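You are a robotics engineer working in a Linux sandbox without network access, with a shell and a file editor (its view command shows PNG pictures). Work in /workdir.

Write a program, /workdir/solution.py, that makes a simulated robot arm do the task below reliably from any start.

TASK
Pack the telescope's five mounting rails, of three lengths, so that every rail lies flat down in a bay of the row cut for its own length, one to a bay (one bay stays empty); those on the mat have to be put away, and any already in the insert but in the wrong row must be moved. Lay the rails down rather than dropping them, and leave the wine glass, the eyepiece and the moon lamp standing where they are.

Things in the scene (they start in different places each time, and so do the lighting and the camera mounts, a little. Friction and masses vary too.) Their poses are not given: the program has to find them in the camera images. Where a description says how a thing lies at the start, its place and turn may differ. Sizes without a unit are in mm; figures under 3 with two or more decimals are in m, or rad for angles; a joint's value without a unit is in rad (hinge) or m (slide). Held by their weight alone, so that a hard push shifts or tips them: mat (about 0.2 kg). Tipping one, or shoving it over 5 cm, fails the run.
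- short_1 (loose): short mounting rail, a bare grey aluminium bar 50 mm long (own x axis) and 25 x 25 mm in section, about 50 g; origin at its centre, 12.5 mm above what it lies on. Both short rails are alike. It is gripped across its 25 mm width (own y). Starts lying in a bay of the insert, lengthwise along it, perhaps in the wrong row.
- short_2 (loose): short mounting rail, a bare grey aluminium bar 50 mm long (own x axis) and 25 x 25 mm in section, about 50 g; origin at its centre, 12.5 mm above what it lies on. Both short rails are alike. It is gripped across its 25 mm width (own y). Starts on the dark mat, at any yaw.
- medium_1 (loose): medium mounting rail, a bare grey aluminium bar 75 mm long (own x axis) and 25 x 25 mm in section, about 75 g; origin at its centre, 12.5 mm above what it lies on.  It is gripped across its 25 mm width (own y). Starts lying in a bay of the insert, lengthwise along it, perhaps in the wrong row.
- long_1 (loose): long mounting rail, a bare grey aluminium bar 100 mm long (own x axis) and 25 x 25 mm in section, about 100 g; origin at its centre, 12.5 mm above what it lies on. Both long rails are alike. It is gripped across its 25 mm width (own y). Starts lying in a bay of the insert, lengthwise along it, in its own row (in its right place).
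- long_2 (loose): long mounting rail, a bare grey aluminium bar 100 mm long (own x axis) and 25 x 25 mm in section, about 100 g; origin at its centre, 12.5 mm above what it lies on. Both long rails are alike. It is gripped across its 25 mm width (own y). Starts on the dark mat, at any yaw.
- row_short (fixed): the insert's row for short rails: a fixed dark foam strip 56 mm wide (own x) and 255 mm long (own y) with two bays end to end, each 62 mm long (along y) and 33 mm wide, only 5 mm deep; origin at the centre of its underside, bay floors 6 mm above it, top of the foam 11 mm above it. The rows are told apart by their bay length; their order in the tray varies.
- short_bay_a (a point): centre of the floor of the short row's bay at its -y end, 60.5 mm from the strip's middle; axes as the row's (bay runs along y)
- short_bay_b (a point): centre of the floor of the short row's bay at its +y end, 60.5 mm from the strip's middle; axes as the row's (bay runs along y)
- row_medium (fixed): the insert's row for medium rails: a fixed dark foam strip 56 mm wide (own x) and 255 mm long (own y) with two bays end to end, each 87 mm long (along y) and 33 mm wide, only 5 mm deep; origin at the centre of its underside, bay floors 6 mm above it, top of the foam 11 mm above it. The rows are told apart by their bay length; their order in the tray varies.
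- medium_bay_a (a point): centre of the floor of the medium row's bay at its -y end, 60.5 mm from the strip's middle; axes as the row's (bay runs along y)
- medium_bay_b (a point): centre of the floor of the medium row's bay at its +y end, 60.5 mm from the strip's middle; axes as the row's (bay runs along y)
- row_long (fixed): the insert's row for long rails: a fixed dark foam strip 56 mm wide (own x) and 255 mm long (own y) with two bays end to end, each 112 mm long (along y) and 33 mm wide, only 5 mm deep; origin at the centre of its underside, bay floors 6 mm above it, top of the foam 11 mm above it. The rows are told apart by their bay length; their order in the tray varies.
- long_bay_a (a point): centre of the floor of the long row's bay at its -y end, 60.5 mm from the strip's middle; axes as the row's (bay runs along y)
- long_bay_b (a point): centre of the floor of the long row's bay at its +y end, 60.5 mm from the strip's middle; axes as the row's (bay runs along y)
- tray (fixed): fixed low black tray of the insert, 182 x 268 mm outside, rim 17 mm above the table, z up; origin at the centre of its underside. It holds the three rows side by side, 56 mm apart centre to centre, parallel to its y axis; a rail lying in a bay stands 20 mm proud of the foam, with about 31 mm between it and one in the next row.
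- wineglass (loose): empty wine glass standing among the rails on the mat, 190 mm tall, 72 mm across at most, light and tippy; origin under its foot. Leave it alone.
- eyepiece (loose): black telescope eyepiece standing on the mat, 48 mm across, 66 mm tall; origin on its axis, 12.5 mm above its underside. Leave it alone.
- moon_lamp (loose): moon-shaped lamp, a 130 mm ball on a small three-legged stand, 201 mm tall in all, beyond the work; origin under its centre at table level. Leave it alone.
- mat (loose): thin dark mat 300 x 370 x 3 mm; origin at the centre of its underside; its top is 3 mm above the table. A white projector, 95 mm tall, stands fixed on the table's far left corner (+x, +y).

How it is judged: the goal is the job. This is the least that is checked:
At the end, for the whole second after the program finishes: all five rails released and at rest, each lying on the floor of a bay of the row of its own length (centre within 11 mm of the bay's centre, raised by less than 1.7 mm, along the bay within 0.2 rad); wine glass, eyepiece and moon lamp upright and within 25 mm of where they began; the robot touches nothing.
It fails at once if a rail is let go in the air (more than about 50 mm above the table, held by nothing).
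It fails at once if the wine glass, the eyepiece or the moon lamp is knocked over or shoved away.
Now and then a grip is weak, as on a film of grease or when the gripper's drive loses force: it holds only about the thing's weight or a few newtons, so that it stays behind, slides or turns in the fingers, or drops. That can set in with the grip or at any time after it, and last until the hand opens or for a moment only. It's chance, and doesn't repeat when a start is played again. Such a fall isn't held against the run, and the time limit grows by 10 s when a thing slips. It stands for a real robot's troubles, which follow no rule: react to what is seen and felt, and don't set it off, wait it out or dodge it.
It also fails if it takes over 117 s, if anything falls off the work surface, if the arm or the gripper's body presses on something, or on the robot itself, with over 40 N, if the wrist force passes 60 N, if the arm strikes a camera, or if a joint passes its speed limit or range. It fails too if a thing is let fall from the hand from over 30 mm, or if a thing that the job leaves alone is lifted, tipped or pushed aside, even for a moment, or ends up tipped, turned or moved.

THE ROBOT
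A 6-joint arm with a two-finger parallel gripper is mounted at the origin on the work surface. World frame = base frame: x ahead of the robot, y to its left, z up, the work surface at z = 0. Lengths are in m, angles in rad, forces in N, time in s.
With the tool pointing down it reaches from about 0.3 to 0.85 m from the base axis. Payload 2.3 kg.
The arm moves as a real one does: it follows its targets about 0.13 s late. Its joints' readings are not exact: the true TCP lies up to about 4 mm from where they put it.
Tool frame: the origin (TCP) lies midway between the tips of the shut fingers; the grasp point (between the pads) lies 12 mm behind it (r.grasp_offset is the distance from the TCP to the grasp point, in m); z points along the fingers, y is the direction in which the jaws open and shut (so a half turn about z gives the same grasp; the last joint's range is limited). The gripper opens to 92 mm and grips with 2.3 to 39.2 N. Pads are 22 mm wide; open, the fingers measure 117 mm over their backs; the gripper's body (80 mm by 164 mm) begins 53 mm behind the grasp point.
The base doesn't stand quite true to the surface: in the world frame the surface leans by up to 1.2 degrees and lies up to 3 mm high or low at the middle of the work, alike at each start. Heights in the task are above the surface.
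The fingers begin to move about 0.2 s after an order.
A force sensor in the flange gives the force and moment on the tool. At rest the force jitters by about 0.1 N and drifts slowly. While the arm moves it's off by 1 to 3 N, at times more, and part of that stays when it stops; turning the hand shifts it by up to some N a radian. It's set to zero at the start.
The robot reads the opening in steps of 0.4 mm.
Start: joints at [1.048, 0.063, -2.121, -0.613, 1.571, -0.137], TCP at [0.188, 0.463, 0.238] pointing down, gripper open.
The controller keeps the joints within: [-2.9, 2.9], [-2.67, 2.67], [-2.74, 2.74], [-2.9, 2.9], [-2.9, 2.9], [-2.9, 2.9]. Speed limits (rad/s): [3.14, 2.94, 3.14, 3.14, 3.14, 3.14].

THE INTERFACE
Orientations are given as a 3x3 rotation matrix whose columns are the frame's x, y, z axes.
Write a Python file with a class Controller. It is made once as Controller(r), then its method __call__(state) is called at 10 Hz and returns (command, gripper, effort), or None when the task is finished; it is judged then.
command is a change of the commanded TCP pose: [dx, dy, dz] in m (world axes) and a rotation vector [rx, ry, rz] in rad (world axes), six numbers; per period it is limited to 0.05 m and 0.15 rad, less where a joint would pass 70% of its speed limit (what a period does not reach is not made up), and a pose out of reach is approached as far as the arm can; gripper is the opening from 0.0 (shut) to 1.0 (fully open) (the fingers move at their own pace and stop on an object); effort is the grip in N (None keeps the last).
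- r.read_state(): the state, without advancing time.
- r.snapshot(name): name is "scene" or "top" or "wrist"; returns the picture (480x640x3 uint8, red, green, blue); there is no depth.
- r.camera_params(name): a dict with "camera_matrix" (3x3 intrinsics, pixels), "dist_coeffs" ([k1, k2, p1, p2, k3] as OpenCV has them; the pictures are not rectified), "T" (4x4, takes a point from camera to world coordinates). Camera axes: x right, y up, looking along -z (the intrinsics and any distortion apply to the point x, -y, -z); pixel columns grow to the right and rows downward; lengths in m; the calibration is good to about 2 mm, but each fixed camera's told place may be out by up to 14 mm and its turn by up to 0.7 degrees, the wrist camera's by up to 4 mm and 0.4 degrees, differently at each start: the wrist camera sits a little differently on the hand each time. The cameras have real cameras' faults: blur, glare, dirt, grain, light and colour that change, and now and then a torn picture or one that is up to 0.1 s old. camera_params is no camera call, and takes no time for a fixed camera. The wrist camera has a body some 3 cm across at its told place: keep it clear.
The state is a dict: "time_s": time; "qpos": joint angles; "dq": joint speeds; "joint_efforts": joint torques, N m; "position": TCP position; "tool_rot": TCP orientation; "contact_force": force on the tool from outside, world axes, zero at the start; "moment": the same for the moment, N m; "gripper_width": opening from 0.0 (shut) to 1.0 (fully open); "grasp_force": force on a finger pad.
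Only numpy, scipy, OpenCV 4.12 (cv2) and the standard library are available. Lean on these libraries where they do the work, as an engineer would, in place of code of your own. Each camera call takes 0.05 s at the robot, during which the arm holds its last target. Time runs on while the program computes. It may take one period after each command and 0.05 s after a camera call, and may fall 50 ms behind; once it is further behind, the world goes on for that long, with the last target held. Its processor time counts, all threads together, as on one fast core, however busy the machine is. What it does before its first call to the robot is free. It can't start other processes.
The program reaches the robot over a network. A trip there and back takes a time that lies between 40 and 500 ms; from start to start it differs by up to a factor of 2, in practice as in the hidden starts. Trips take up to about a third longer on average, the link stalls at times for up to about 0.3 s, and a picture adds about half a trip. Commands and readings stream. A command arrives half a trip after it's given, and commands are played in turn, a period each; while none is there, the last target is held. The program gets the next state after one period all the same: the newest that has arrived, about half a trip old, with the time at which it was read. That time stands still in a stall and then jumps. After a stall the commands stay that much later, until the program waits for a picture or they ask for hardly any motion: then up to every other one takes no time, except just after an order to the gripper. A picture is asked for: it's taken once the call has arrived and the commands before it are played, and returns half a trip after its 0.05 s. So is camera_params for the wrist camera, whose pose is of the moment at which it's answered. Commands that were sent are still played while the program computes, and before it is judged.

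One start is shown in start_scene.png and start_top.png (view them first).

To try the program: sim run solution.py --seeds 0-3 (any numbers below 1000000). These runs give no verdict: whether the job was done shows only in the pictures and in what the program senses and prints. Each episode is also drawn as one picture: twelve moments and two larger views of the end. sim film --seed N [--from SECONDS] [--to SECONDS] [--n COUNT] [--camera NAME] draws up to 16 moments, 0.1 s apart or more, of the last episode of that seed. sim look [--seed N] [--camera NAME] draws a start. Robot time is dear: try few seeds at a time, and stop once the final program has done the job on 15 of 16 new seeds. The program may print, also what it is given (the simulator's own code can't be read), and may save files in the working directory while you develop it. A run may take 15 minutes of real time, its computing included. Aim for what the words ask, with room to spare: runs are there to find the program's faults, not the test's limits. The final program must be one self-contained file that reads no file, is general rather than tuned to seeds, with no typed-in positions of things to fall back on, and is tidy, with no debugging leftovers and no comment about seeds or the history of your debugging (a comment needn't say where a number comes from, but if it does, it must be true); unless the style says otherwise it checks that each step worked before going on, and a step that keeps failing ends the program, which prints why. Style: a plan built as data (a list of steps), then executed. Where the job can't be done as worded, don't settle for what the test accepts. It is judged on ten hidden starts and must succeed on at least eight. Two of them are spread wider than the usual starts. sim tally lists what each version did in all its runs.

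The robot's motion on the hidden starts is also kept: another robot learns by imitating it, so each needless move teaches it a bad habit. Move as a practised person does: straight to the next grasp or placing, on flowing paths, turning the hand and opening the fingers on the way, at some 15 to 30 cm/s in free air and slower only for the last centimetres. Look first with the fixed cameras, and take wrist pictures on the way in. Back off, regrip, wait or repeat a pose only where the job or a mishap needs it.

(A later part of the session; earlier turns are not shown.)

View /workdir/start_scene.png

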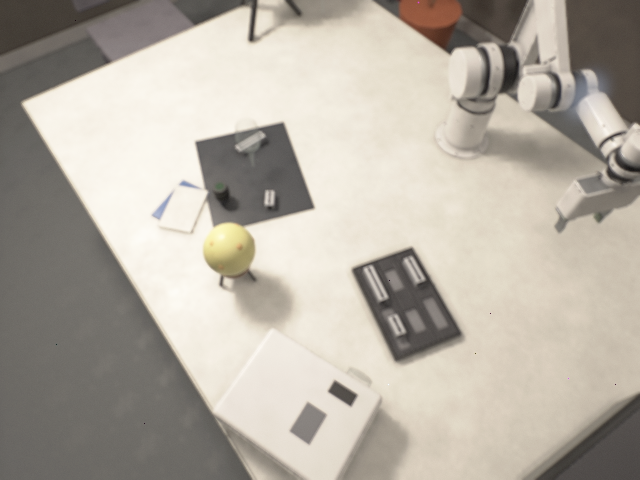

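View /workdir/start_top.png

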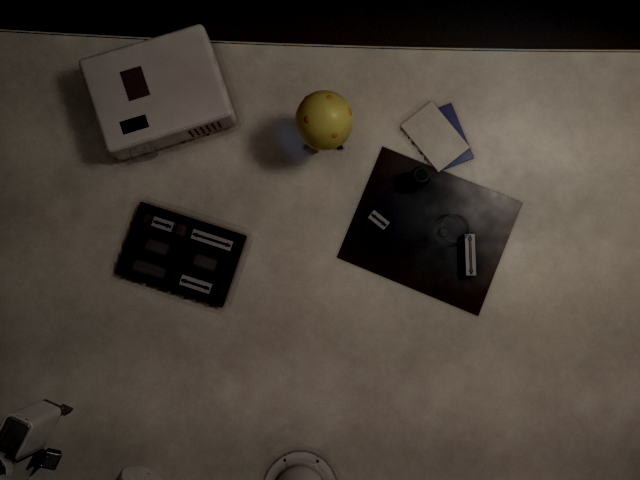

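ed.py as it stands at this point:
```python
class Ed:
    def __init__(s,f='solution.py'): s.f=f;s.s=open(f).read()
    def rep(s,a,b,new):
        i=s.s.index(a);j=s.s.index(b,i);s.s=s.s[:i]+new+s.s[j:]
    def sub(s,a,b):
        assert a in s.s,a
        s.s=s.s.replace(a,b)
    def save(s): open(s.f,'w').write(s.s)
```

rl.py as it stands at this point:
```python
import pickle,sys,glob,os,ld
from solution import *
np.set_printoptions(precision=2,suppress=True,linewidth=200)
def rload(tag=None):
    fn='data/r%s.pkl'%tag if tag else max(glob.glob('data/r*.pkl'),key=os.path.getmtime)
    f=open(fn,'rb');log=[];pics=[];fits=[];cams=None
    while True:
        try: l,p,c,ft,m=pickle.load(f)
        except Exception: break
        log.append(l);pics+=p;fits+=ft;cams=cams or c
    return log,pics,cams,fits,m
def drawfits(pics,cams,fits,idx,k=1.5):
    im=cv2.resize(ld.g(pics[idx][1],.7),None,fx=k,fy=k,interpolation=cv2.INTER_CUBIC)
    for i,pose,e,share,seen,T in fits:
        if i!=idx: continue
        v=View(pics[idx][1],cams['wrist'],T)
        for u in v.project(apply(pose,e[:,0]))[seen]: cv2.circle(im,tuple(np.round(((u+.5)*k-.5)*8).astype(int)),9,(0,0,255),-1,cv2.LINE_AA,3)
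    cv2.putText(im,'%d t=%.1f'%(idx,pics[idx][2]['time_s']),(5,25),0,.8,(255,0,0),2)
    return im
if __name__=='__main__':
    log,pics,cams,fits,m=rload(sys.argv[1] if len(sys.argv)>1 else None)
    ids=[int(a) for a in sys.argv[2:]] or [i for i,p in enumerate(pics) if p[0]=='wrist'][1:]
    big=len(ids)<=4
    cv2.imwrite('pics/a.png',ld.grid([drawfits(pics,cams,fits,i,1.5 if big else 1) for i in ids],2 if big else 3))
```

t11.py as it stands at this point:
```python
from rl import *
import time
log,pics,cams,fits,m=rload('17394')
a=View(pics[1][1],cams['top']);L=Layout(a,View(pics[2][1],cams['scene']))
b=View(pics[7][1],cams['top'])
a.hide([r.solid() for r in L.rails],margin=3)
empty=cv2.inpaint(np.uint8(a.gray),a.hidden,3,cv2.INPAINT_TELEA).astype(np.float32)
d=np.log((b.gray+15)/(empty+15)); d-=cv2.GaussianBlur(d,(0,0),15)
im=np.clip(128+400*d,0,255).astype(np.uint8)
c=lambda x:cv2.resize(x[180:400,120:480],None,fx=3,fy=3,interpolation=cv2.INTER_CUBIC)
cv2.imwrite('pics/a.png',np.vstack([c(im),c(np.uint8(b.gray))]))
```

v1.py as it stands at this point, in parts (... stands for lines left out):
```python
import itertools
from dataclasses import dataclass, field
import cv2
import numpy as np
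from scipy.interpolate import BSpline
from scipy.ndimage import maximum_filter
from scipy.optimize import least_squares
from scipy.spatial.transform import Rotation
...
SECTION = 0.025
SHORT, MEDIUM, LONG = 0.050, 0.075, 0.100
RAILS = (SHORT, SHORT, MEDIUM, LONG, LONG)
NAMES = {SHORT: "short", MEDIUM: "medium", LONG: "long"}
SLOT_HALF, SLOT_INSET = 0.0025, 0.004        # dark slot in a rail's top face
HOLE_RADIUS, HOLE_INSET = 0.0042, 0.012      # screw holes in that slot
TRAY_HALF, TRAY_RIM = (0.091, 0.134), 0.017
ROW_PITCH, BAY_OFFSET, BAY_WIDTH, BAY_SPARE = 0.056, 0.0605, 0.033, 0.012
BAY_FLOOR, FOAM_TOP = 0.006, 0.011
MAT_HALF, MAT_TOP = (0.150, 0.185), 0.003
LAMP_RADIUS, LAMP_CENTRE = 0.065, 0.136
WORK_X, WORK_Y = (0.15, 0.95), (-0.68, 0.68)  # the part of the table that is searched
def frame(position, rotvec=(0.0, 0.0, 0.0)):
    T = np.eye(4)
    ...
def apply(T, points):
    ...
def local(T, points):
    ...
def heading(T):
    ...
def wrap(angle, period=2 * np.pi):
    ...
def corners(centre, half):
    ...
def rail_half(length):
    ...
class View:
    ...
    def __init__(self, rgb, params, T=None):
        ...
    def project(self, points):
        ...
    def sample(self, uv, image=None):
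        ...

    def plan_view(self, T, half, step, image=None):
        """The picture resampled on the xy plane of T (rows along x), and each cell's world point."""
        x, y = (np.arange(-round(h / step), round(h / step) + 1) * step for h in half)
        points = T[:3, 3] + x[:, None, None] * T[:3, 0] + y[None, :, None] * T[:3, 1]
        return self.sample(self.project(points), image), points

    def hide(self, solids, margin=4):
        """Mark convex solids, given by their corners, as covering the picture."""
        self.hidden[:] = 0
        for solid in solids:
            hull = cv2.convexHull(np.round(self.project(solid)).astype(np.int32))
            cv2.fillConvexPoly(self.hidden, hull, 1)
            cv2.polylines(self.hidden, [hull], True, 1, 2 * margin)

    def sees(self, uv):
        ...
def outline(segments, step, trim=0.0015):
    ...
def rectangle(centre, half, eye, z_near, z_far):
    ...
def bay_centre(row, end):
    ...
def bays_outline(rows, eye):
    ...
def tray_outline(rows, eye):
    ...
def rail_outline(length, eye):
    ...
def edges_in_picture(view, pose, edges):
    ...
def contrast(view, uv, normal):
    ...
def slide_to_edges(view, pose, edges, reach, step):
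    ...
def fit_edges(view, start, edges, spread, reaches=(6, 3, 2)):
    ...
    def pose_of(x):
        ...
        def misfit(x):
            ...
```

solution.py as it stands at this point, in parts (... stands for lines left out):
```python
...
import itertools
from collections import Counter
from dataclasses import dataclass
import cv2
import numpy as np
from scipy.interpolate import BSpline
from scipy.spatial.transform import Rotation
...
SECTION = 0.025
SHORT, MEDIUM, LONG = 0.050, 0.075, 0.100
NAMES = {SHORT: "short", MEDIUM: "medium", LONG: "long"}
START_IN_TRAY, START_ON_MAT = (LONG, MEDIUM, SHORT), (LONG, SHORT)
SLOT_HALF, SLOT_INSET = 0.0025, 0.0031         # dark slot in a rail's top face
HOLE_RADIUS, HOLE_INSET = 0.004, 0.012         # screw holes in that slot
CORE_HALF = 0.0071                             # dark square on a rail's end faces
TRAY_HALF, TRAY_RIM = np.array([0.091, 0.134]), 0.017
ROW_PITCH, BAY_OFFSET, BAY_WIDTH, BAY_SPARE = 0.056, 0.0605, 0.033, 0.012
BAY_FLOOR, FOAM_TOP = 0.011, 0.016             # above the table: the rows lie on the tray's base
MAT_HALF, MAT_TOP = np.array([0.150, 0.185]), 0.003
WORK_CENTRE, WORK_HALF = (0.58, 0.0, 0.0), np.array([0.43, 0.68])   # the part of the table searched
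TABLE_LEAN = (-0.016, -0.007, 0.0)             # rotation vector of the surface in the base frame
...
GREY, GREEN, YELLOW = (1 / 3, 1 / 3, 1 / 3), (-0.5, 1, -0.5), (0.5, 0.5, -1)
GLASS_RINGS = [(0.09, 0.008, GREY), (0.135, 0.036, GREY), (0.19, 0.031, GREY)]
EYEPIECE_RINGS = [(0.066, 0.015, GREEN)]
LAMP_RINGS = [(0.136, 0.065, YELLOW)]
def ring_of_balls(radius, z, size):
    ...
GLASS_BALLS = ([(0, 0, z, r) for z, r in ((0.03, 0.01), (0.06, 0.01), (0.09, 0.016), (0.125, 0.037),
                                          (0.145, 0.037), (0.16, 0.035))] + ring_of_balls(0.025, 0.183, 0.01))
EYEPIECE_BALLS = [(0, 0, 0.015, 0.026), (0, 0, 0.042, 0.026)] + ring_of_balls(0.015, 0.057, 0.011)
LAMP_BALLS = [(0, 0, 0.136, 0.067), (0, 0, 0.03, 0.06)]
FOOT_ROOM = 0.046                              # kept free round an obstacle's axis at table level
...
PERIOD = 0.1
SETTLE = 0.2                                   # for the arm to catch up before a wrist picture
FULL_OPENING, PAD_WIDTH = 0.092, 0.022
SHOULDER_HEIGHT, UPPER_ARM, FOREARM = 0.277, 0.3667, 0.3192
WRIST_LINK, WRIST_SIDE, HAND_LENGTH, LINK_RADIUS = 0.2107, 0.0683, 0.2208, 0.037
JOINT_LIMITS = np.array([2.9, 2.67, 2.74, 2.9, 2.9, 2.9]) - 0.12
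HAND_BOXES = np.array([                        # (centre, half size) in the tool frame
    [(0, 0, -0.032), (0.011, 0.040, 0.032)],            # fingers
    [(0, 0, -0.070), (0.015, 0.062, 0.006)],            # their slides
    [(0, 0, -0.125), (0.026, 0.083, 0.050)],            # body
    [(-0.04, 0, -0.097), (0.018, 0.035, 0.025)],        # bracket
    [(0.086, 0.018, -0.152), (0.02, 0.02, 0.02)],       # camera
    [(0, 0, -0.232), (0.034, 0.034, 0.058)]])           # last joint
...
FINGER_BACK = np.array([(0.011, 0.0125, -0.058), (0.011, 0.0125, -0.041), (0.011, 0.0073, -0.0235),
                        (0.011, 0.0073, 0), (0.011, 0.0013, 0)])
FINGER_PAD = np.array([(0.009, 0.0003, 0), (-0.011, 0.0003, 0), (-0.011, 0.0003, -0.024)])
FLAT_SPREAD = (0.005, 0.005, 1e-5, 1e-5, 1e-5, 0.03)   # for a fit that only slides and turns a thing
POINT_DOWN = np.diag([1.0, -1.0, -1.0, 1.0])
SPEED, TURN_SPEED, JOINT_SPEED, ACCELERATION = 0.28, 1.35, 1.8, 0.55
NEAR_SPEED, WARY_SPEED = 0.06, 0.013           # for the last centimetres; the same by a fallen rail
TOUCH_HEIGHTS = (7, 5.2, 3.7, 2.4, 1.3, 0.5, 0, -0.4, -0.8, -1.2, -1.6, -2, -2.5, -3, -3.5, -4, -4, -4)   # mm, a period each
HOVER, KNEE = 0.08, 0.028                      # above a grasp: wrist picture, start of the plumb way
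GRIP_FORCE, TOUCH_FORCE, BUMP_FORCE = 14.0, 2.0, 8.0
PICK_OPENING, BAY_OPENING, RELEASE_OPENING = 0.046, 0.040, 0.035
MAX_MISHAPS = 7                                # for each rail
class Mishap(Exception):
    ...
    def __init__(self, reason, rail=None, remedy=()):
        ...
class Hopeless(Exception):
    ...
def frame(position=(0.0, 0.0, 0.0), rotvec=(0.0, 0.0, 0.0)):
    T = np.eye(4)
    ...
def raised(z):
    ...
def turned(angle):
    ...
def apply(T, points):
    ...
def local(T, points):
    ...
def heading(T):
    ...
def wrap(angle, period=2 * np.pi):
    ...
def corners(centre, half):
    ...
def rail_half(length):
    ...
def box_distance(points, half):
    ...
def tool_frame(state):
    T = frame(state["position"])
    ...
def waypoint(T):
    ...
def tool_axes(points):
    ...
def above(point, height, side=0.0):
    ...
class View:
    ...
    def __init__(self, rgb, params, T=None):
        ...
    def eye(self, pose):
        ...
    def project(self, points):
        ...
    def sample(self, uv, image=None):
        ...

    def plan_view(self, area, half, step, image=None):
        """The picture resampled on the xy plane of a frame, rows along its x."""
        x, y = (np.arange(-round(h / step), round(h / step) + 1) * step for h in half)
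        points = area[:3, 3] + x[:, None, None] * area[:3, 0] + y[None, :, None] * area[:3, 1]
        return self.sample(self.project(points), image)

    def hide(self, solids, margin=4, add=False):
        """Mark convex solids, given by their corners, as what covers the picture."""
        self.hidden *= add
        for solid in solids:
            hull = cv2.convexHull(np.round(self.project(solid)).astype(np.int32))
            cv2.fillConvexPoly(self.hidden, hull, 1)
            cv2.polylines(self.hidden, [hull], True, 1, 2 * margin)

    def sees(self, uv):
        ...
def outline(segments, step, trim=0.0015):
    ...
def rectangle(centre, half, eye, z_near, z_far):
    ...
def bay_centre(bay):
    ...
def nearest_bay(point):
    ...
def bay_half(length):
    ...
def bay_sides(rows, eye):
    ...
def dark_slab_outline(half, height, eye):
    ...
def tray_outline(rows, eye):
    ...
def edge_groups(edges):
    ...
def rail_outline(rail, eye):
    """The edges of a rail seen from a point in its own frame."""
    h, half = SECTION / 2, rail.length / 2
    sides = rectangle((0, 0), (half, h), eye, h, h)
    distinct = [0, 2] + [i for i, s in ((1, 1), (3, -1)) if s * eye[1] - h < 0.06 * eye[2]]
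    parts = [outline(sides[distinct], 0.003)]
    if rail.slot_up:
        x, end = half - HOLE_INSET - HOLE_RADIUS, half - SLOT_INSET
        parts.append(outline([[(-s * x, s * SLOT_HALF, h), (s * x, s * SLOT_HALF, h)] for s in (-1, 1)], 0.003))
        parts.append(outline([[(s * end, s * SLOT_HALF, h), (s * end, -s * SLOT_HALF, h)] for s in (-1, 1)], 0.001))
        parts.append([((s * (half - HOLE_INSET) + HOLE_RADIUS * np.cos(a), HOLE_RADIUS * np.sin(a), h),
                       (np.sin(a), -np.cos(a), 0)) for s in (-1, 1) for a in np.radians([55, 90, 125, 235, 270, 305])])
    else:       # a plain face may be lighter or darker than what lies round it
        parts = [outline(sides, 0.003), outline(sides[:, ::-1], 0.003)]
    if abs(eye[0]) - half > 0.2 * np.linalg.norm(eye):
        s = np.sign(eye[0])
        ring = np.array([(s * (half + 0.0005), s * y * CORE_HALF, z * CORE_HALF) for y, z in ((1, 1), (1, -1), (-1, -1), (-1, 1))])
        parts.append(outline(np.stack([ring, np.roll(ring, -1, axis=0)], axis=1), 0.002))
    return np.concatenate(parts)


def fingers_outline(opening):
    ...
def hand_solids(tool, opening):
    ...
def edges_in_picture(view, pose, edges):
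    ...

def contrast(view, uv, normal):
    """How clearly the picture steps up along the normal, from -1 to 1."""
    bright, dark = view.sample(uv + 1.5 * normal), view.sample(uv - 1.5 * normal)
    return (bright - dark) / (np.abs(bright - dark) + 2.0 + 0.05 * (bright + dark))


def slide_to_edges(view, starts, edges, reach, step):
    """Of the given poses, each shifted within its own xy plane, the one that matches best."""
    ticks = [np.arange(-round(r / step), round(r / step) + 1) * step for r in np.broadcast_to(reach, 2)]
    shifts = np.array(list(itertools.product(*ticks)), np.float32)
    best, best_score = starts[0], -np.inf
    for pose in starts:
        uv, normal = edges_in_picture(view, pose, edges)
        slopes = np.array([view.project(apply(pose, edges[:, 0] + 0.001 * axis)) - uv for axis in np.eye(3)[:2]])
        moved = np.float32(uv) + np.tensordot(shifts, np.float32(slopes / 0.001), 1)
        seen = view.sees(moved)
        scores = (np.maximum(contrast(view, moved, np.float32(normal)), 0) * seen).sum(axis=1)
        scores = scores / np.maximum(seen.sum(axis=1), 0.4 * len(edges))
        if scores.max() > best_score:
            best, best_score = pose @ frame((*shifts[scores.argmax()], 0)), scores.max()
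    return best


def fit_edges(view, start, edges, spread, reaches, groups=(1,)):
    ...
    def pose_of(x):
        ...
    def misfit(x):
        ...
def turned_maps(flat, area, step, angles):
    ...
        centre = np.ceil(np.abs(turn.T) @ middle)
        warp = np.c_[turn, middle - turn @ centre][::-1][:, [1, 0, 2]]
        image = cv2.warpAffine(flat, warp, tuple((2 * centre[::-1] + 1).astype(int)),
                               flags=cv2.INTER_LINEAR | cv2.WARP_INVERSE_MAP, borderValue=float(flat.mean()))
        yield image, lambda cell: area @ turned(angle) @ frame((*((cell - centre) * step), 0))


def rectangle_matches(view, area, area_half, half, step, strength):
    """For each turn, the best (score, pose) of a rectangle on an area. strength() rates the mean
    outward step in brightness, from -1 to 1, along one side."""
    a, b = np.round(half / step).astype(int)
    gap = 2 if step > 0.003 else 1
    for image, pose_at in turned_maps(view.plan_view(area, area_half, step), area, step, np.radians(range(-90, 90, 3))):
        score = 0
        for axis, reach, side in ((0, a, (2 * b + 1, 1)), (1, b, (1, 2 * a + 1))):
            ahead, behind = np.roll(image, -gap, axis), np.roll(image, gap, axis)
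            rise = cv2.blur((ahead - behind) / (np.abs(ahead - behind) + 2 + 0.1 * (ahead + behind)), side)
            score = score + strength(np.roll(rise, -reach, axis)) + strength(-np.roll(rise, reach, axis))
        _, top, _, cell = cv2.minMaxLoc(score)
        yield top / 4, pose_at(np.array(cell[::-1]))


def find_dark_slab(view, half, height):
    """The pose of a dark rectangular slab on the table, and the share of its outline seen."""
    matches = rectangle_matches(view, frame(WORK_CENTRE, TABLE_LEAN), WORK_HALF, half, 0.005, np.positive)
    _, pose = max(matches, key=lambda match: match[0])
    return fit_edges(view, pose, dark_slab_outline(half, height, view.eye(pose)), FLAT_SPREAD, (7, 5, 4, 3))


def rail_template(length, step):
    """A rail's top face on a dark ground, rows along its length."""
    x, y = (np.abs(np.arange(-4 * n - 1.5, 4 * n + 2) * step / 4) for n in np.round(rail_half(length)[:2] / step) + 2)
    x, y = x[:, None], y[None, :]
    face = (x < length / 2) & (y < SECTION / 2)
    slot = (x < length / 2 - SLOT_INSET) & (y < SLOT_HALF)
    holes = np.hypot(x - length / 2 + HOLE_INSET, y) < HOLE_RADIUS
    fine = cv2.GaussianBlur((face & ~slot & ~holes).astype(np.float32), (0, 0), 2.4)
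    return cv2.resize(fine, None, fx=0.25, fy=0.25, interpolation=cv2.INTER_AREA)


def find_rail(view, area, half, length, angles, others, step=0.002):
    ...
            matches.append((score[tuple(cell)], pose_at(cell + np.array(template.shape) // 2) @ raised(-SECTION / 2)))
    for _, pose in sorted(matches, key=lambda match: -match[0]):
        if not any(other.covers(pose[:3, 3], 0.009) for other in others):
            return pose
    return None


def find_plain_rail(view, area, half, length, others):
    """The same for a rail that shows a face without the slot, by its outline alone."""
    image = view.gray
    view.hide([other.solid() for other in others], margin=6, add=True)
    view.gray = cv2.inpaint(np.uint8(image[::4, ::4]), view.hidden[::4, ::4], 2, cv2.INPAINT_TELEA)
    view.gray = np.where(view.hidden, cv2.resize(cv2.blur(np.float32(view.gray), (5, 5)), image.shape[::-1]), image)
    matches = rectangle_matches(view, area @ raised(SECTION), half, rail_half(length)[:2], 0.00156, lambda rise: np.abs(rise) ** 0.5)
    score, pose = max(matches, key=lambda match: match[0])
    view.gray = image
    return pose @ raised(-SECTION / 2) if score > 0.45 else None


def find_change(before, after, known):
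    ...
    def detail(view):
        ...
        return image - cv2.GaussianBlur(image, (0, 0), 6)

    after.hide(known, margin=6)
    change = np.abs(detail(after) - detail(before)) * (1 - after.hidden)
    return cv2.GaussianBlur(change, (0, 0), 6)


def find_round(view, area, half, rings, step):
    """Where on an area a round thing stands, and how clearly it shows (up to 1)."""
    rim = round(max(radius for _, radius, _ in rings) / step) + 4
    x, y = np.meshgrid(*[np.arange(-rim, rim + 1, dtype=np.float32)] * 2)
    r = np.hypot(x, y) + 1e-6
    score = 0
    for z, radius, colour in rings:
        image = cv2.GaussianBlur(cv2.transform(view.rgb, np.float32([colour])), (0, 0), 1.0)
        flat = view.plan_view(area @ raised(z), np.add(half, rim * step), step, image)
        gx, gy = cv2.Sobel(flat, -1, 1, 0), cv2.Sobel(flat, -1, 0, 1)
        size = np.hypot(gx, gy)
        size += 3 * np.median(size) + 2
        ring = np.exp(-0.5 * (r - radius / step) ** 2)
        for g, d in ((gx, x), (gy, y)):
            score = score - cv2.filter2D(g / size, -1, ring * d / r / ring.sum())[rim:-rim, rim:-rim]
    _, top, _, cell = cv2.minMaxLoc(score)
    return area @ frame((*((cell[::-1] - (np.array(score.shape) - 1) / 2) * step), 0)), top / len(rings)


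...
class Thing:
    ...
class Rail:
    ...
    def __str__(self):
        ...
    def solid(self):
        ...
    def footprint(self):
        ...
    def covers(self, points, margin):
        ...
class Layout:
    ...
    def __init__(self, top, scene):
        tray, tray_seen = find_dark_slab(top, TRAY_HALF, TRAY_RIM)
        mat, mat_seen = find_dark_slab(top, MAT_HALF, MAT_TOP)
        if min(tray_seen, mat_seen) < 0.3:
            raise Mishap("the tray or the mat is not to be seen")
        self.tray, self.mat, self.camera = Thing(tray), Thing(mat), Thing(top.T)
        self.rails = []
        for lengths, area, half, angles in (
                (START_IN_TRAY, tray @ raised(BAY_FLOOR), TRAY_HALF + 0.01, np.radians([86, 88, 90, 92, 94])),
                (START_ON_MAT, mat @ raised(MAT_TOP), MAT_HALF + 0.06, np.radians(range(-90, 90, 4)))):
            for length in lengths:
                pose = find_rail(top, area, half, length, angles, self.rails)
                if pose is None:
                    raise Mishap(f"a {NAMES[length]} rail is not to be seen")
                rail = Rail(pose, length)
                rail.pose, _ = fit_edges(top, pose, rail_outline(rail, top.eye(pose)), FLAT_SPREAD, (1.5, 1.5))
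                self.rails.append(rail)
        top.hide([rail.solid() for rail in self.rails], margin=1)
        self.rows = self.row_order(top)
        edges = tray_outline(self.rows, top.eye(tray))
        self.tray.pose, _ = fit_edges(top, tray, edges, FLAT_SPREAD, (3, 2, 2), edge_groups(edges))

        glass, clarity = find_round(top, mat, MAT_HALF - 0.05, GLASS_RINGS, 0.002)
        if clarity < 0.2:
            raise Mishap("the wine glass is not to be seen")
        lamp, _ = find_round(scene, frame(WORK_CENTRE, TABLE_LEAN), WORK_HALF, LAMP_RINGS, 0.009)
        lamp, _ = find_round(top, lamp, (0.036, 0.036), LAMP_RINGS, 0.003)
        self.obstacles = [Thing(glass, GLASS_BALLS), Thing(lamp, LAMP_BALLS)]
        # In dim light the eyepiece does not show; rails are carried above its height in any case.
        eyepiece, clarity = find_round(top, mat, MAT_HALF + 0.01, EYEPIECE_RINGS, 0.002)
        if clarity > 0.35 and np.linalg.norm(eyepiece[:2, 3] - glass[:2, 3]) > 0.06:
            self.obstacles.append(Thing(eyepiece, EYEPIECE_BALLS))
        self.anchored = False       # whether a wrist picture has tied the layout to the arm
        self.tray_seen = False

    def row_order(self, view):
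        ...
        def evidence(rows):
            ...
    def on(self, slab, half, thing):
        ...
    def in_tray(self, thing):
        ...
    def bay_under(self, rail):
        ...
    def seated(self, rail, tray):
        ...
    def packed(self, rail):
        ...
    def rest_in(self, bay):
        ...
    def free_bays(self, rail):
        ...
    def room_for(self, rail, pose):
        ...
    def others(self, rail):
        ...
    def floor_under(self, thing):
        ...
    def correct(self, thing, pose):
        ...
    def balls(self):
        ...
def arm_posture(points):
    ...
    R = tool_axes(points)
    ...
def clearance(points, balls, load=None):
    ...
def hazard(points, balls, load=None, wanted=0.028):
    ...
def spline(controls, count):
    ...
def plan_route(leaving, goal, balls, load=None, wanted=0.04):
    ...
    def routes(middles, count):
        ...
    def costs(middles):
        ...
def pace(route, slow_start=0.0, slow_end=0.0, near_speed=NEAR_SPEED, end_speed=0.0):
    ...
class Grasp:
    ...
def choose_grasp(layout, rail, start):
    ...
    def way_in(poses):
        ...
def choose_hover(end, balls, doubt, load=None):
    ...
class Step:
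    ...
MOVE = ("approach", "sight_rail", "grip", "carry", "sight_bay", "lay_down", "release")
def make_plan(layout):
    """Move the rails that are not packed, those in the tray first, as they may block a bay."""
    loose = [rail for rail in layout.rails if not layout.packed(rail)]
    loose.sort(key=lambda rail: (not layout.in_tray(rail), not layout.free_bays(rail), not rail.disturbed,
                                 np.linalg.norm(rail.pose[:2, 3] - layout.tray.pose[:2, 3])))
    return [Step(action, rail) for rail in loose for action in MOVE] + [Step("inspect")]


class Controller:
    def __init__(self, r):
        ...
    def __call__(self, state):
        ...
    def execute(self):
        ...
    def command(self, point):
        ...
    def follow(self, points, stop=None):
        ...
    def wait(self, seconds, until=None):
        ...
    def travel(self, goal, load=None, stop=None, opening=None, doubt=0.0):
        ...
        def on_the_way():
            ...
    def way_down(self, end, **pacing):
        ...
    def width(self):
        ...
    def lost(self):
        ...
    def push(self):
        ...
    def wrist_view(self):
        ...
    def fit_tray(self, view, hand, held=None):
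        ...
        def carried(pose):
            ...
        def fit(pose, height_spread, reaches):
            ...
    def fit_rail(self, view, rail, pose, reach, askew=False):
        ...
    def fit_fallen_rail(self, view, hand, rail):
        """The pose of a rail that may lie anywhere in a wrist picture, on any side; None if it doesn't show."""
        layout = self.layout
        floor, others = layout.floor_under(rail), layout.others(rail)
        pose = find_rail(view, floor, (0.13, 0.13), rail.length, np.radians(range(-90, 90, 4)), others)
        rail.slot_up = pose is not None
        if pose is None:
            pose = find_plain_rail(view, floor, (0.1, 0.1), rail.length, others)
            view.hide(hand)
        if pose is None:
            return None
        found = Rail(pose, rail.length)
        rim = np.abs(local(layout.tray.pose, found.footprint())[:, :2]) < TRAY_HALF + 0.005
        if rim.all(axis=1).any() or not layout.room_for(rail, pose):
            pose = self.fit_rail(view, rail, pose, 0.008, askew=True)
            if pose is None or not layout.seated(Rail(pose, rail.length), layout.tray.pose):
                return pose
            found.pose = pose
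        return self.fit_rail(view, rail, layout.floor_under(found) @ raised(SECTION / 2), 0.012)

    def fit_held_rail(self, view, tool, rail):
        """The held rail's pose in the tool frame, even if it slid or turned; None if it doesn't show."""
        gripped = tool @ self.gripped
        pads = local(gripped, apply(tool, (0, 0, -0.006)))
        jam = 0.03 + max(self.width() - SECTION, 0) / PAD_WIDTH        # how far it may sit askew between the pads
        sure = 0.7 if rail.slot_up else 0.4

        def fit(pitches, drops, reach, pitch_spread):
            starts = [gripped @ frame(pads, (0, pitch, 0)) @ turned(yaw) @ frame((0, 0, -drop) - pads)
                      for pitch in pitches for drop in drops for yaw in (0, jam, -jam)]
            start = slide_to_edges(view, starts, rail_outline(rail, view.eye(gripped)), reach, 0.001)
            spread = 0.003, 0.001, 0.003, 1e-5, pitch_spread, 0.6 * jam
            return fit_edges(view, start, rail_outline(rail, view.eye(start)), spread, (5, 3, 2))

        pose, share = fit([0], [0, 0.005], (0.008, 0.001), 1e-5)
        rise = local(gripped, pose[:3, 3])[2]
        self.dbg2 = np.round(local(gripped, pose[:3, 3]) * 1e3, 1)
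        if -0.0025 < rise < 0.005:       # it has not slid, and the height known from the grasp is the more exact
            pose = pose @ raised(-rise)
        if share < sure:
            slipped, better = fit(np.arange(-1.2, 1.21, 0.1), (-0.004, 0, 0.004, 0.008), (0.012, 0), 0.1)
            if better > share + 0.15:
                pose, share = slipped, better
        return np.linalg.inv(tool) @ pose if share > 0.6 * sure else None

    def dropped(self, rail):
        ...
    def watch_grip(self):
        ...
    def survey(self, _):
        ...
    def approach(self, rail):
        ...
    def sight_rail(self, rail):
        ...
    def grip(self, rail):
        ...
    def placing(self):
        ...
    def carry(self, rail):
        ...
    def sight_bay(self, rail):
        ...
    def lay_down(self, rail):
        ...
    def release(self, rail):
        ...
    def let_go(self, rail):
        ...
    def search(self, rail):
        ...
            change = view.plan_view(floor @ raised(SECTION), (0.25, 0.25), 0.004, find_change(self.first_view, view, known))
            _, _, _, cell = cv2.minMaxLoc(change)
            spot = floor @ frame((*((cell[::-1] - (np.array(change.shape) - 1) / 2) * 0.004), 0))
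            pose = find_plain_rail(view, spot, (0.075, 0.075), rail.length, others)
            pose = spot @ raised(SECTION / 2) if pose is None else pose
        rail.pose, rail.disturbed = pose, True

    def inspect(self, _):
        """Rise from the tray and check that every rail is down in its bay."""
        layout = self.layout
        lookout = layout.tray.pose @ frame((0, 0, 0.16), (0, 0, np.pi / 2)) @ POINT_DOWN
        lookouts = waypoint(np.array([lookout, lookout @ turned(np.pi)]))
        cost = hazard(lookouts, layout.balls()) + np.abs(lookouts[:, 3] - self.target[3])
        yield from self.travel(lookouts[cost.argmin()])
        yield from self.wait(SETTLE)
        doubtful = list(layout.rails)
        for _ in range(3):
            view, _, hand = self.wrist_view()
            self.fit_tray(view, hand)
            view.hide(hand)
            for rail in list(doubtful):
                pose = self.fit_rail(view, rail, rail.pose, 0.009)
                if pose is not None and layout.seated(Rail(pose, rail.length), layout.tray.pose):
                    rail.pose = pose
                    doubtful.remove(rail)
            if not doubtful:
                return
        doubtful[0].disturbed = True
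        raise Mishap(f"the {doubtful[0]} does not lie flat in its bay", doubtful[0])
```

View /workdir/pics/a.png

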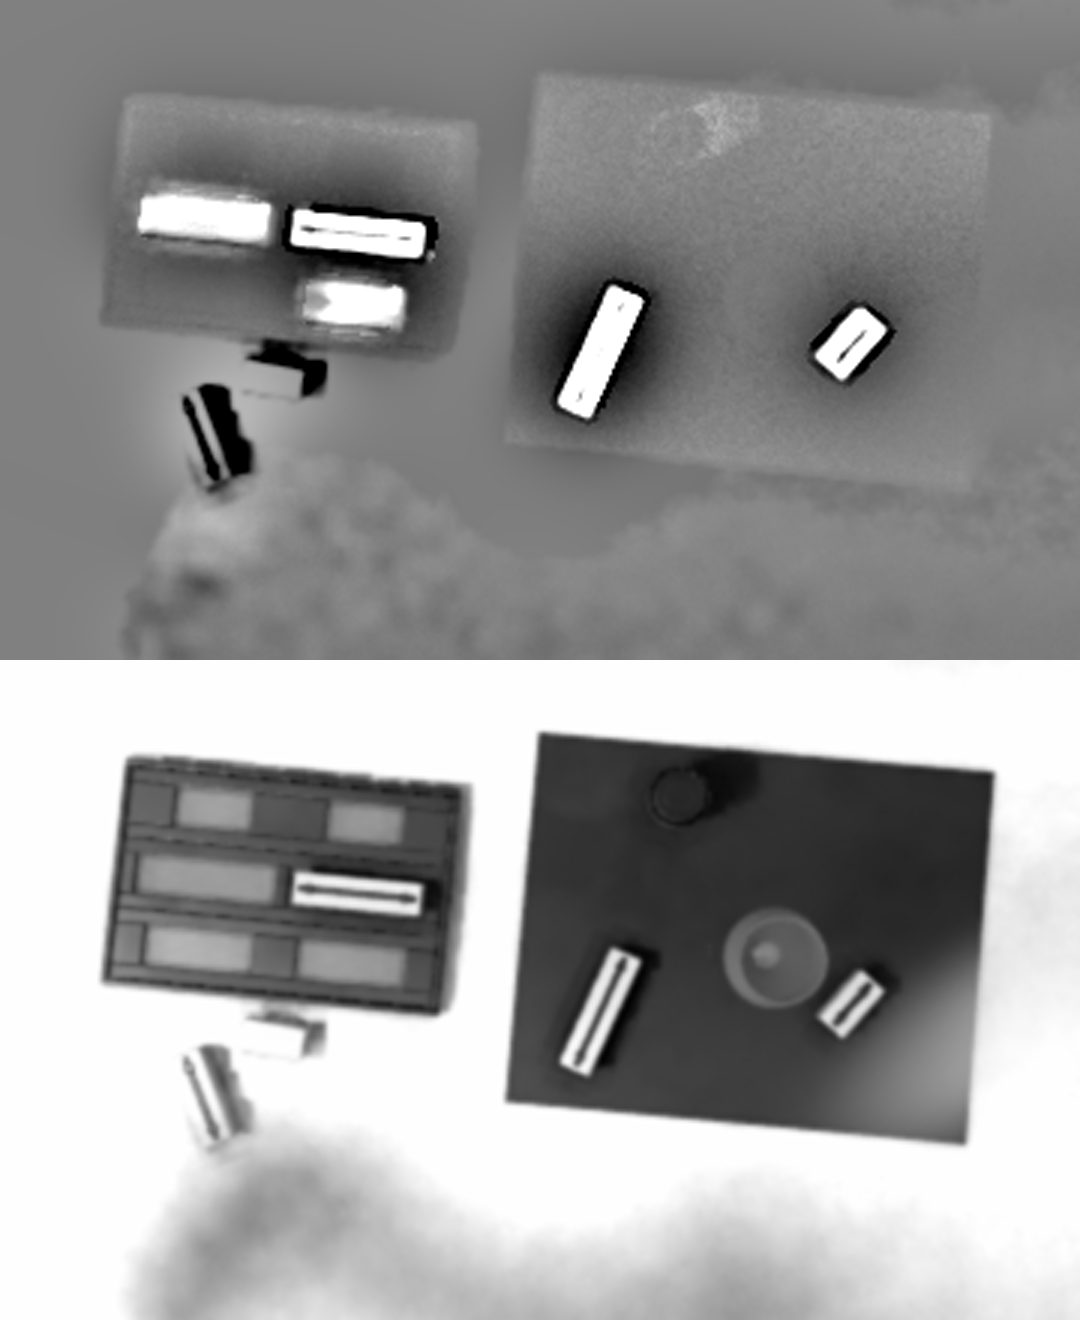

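```bash
cd /workdir && cp solution.py v12.py && python3 - <<'E'
from ed import Ed
e=Ed()
e.rep("    distinct = [0, 2]","    if abs(eye[0]) - half > 0.2",'''    if rail.slot_up:
        x, end = half - HOLE_INSET - HOLE_RADIUS, half - SLOT_INSET
        distinct = [0, 2] + [i for i, s in ((1, 1), (3, -1)) if s * eye[1] - h < 0.06 * eye[2]]
        parts = [outline(sides[distinct], 0.003),
                 outline([[(-s * x, s * SLOT_HALF, h), (s * x, s * SLOT_HALF, h)] for s in (-1, 1)], 0.003),
                 outline([[(s * end, s * SLOT_HALF, h), (s * end, -s * SLOT_HALF, h)] for s in (-1, 1)], 0.001),
                 [((s * (half - HOLE_INSET) + HOLE_RADIUS * np.cos(a), HOLE_RADIUS * np.sin(a), h),
                   (np.sin(a), -np.cos(a), 0)) for s in (-1, 1) for a in np.radians([55, 90, 125, 235, 270, 305])]]
    else:       # all its visible edges, both ways round: a plain face may be lighter or darker than the ground
        feet = [side for side in rectangle((0, 0), (half, h), eye, -h, h) if side[0, 2] < 0]
        lines = np.array([*sides, *feet, *[(foot, foot * (1, 1, -1)) for side in feet for foot in side]])
        parts = [outline(lines, 0.004), outline(lines[:, ::-1], 0.004)]
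''')
e.save()
E
cat > t12.py <<'E'
from rl import *
import time
log,pics,cams,fits,m=rload('17394')
def wv(i):
    st=pics[i][2];tool=tool_frame(st);v=View(pics[i][1],cams['wrist'],tool@m);return v,hand_solids(tool,st['gripper_width']*.092)
out=[]
rng=np.random.default_rng(0)
for i in (5,6,8,9,11,26):
    v,hand=wv(i)
    tray=[f for f in fits if f[0]==5][1][1]
    guess=tray@frame((-.12,0,.0125))@frame((*rng.uniform(-.02,.02,2),0))
    v.hide(hand+[apply(tray,corners((0,0,.008),(.091,.134,.009)))])
    r=Rail(guess,SHORT,True,False)
    t=time.process_time()
    res=[]
    for a in np.radians(range(-90,90,5)):
        p=guess@turned(a)
        p=slide_to_edges(v,[p],rail_outline(r,v.eye(p)),.033,.0015)
        e=rail_outline(r,v.eye(p));uv,n=edges_in_picture(v,p,e);s=v.sees(uv)
        res.append(((np.maximum(contrast(v,uv[None],n)[0],0)*s).sum()/max(s.sum(),.4*len(e)),p))
    res.sort(key=lambda x:-x[0]);p=res[0][1]
    p,sh=fit_edges(v,p,rail_outline(r,v.eye(p)),(0.003, 0.003, 0.002, 1e-5, 1e-5, 0.05),(5,4,3,2))
    print(i,np.round([x[0] for x in res[:6]],2),round(sh,2),np.round(local(tray,p[:3,3])*1e3,1),np.degrees(heading(p)),time.process_time()-t)
    e=rail_outline(r,v.eye(p))
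    out.append(drawfits(pics,cams,[(i,p,e,sh,v.sees(v.project(apply(p,e[:,0]))),v.T)],i,1))
cv2.imwrite('pics/a.png',ld.grid(out,3))
E
python3 t12.py
```

View /workdir/pics/a.png

```text
5 [0.35 0.34 0.33 0.32 0.31 0.31] 0.49 [-121.1   -7.9   11.1] 79.22229621107353 1.672676686
6 [0.37 0.35 0.32 0.31 0.31 0.31] 0.51 [-121.1   -8.2   10.7] 80.0108056304285 1.7547635959999996
8 [0.3  0.29 0.28 0.28 0.28 0.26] 0.56 [-81.3  -5.7  12.4] -8.262433859803375 1.1848728030000002
9 [0.31 0.29 0.29 0.28 0.26 0.26] 0.58 [-81.3  -5.6  12.4] -7.420854194730984 1.1356611540000001
11 [0.28 0.26 0.26 0.26 0.25 0.25] 0.49 [-120.9  -10.2   11.3] 80.6629532985264 1.5815832729999997
26 [0.27 0.27 0.25 0.24 0.23 0.23] 0.45 [-120.4  -10.6   11.8] 80.26285426154566 1.5035146289999997
```

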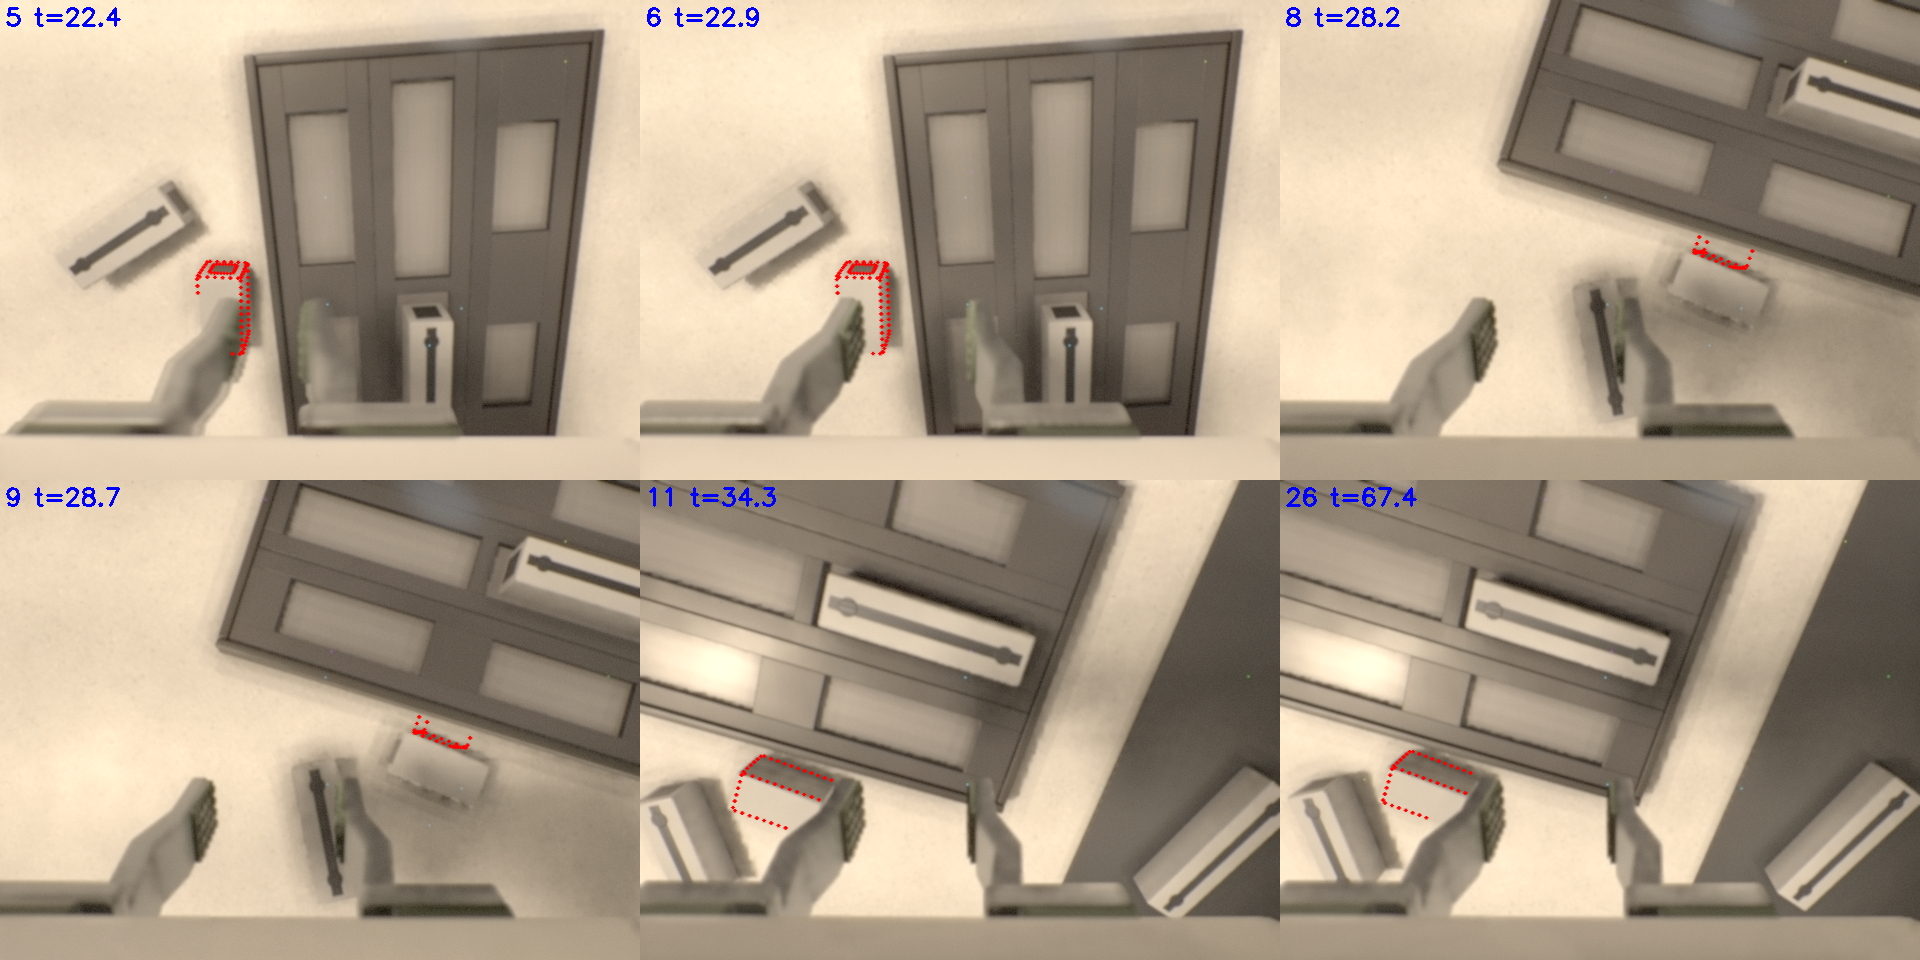

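```bash
cd /workdir && python3 - <<'E'
from ed import Ed
e=Ed()
e.sub('''    def hide(self, solids, margin=4, add=False):
        """Mark convex solids, given by their corners, as what covers the picture."""
        self.hidden *= add
''','''    def hide(self, solids, margin=4):
        """Mark convex solids, given by their corners, as what covers the picture."""
        self.hidden[:] = 0
''')
e.sub('''def slide_to_edges(view, starts, edges, reach, step):
    """Of the given poses, each shifted within its own xy plane, the one that matches best."""
''','''def slide_to_edges(view, starts, edges, reach, step, in_view=0.4):
    """Of the given poses, each shifted within its own xy plane, the one that matches best.
    edges is an outline, or a function from a pose to one; at least the share in_view should show."""
    outline_at = edges if callable(edges) else lambda _, fixed=edges: fixed
''')
e.sub('''    for pose in starts:
        uv, normal = edges_in_picture(view, pose, edges)
        slopes''','''    for pose in starts:
        edges = outline_at(pose)
        uv, normal = edges_in_picture(view, pose, edges)
        slopes''')
e.sub("np.maximum(seen.sum(axis=1), 0.4 * len(edges))","np.maximum(seen.sum(axis=1), in_view * len(edges))")
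e.rep("def rectangle_matches","def rail_template",'''def find_dark_slab(view, half, height, step=0.005):
    """The pose of a dark rectangular slab on the table, and the share of its outline seen."""
    table, (a, b) = frame(WORK_CENTRE, TABLE_LEAN), np.round(half / step).astype(int)
    matches = []
    for image, pose_at in turned_maps(view.plan_view(table, WORK_HALF, step), table, step, np.radians(range(-90, 90, 3))):
        score = 0
        for axis, reach, side in ((0, a, (2 * b + 1, 1)), (1, b, (1, 2 * a + 1))):
            ahead, behind = np.roll(image, -2, axis), np.roll(image, 2, axis)
            rise = cv2.blur((ahead - behind) / (np.abs(ahead - behind) + 2 + 0.1 * (ahead + behind)), side)
            score = score + np.roll(rise, -reach, axis) - np.roll(rise, reach, axis)
        _, top, _, cell = cv2.minMaxLoc(score)
        matches.append((top, pose_at(np.array(cell[::-1]))))
    _, pose = max(matches, key=lambda match: match[0])
    return fit_edges(view, pose, dark_slab_outline(half, height, view.eye(pose)), FLAT_SPREAD, (7, 5, 4, 3))


''')
e.rep("def find_plain_rail","def find_round",'''def strongest(score, area, step):
    """The pose on an area at which a score over its plan view is highest, and that score."""
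    _, top, _, cell = cv2.minMaxLoc(score)
    return area @ frame((*((cell[::-1] - (np.array(score.shape) - 1) / 2) * step), 0)), top


def find_change(before, after, area, half, known, step=0.004):
    """Where on an area two pictures from one place differ most, away from the known solids."""
    after.hide(known, margin=6)
    change = (after.gray - before.gray * np.median(after.gray / (before.gray + 1))) * (1 - after.hidden)
    change = cv2.GaussianBlur(np.abs(change - cv2.GaussianBlur(change, (0, 0), 6)), (0, 0), 6)
    return strongest(after.plan_view(area, half, step, change), area, step)[0]


''')
e.rep("    _, top, _, cell = cv2.minMaxLoc(score)\n    return area @ frame((*((cell[::-1] - (np.array(score.shape) - 1) / 2) * step), 0)), top / len(rings)","\n\n# ------","    return strongest(score / len(rings), area, step)\n")
e.rep("        rail.slot_up = pose is not None","        found = Rail(pose, rail.length)",'''        if pose is None and rail.slot_up:
            return None
        rail.slot_up = pose is not None
        if not rail.slot_up:
            pose = self.find_plain_rail(view, hand, rail)
''')
e.sub('''    def fit_held_rail(''','''    def find_plain_rail(self, view, hand, rail):
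        """The likeliest pose, near where it is thought to be, of a rail that has rolled off its base."""
        layout = self.layout
        slabs = [apply(slab.pose, corners((0, 0, height / 2), (*half, height / 2)))
                 for slab, half, height in ((layout.tray, TRAY_HALF, TRAY_RIM), (layout.mat, MAT_HALF, MAT_TOP))
                 if not layout.on(slab, half, rail)]
        view.hide(hand + slabs + [other.solid() for other in layout.others(rail)])
        starts = [layout.floor_under(rail) @ raised(SECTION / 2) @ turned(angle) for angle in np.radians(range(-90, 90, 4))]
        pose = slide_to_edges(view, starts, lambda start: rail_outline(rail, view.eye(start)), 0.03, 0.0015, in_view=0.85)
        view.hide(hand)
        return pose

    def fit_held_rail(''')
e.rep("        if pose is None:\n            known =","    def inspect",'''        rail.slot_up, rail.disturbed = pose is not None, True
        if not rail.slot_up:
            known = [other.solid() for other in others] + [apply(layout.camera.pose, solid) for solid in self.start_places]
            pose = find_change(self.first_view, view, floor @ raised(SECTION / 2), (0.25, 0.25), known)
        rail.pose = pose

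''')
e.sub('''    """Move the rails that are not packed, those in the tray first, as they may block a bay."""''','''    """Move the rails that are not packed: first a fallen one, then those in the tray, which may block a bay."""''')
e.sub('''(not layout.in_tray(rail), not layout.free_bays(rail), not rail.disturbed,
''','''(not layout.free_bays(rail), not rail.disturbed, not layout.in_tray(rail),
''')
e.save()
E
cat > t12.py <<'E'
from rl import *
import time
log,pics,cams,fits,m=rload('17394')
a=View(pics[1][1],cams['top']);L=Layout(a,View(pics[2][1],cams['scene']))
b=View(pics[7][1],cams['top'])
known=[r.solid() for r in L.rails]
p=find_change(a,b,L.tray.pose@raised(.0125),(.25,.25),known);print(local(L.tray.pose,p[:3,3]))
med=find_rail(b,L.tray.pose,(.3,.3),MEDIUM,np.radians(range(-90,90,4)),L.rails);print(local(L.tray.pose,med[:3,3]))
p=find_change(a,b,L.tray.pose@raised(.0125),(.25,.25),known+[Rail(med,MEDIUM).solid()]);print(local(L.tray.pose,p[:3,3]))
def wv(i):
    st=pics[i][2];tool=tool_frame(st);v=View(pics[i][1],cams['wrist'],tool@m);return v,hand_solids(tool,st['gripper_width']*.092)
out=[]
rng=np.random.default_rng(0)
tray=[f for f in fits if f[0]==5][1][1];L.correct(L.tray,tray)
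C=Controller.__new__(Controller);C.layout=L
r=L.rails[2];L.rails=[L.rails[0],r]+L.rails[3:]
for i in (5,6,8,9,11,26):
    v,hand=wv(i)
    r.pose=tray@frame((-.12,0,.0125))@frame((*rng.uniform(-.02,.02,2),0));r.slot_up=False
    t=time.process_time()
    p=C.find_plain_rail(v,hand,r)
    p,sh=fit_edges(v,p,rail_outline(r,v.eye(p)),(0.003, 0.003, 0.002, 1e-5, 1e-5, 0.05),(5,4,3,2))
    print(i,round(sh,2),np.round(local(tray,p[:3,3])*1e3,1),np.degrees(heading(p)),time.process_time()-t)
E
python3 t12.py
```

```text
[-0.16  0.04  0.01]
[-0.17  0.04  0.01]
[-0.11 -0.02  0.01]
5 0.47 [-121.2   -8.    10.8] 79.02453165678881 1.103016666
6 0.5 [-121.2   -8.2   10.7] 79.92871093793956 1.168486711
8 0.38 [-145.3   30.1   10.8] -68.24006259449989 0.7980004040000002
9 0.42 [-122.7   -8.7   17.1] 79.99949219828535 0.9575892239999995
11 0.25 [-155.3   38.     8.9] 20.85284660830129 1.2589908780000005
26 0.45 [-120.5  -10.8   11.6] 79.54912564825695 1.3115985730000004
```

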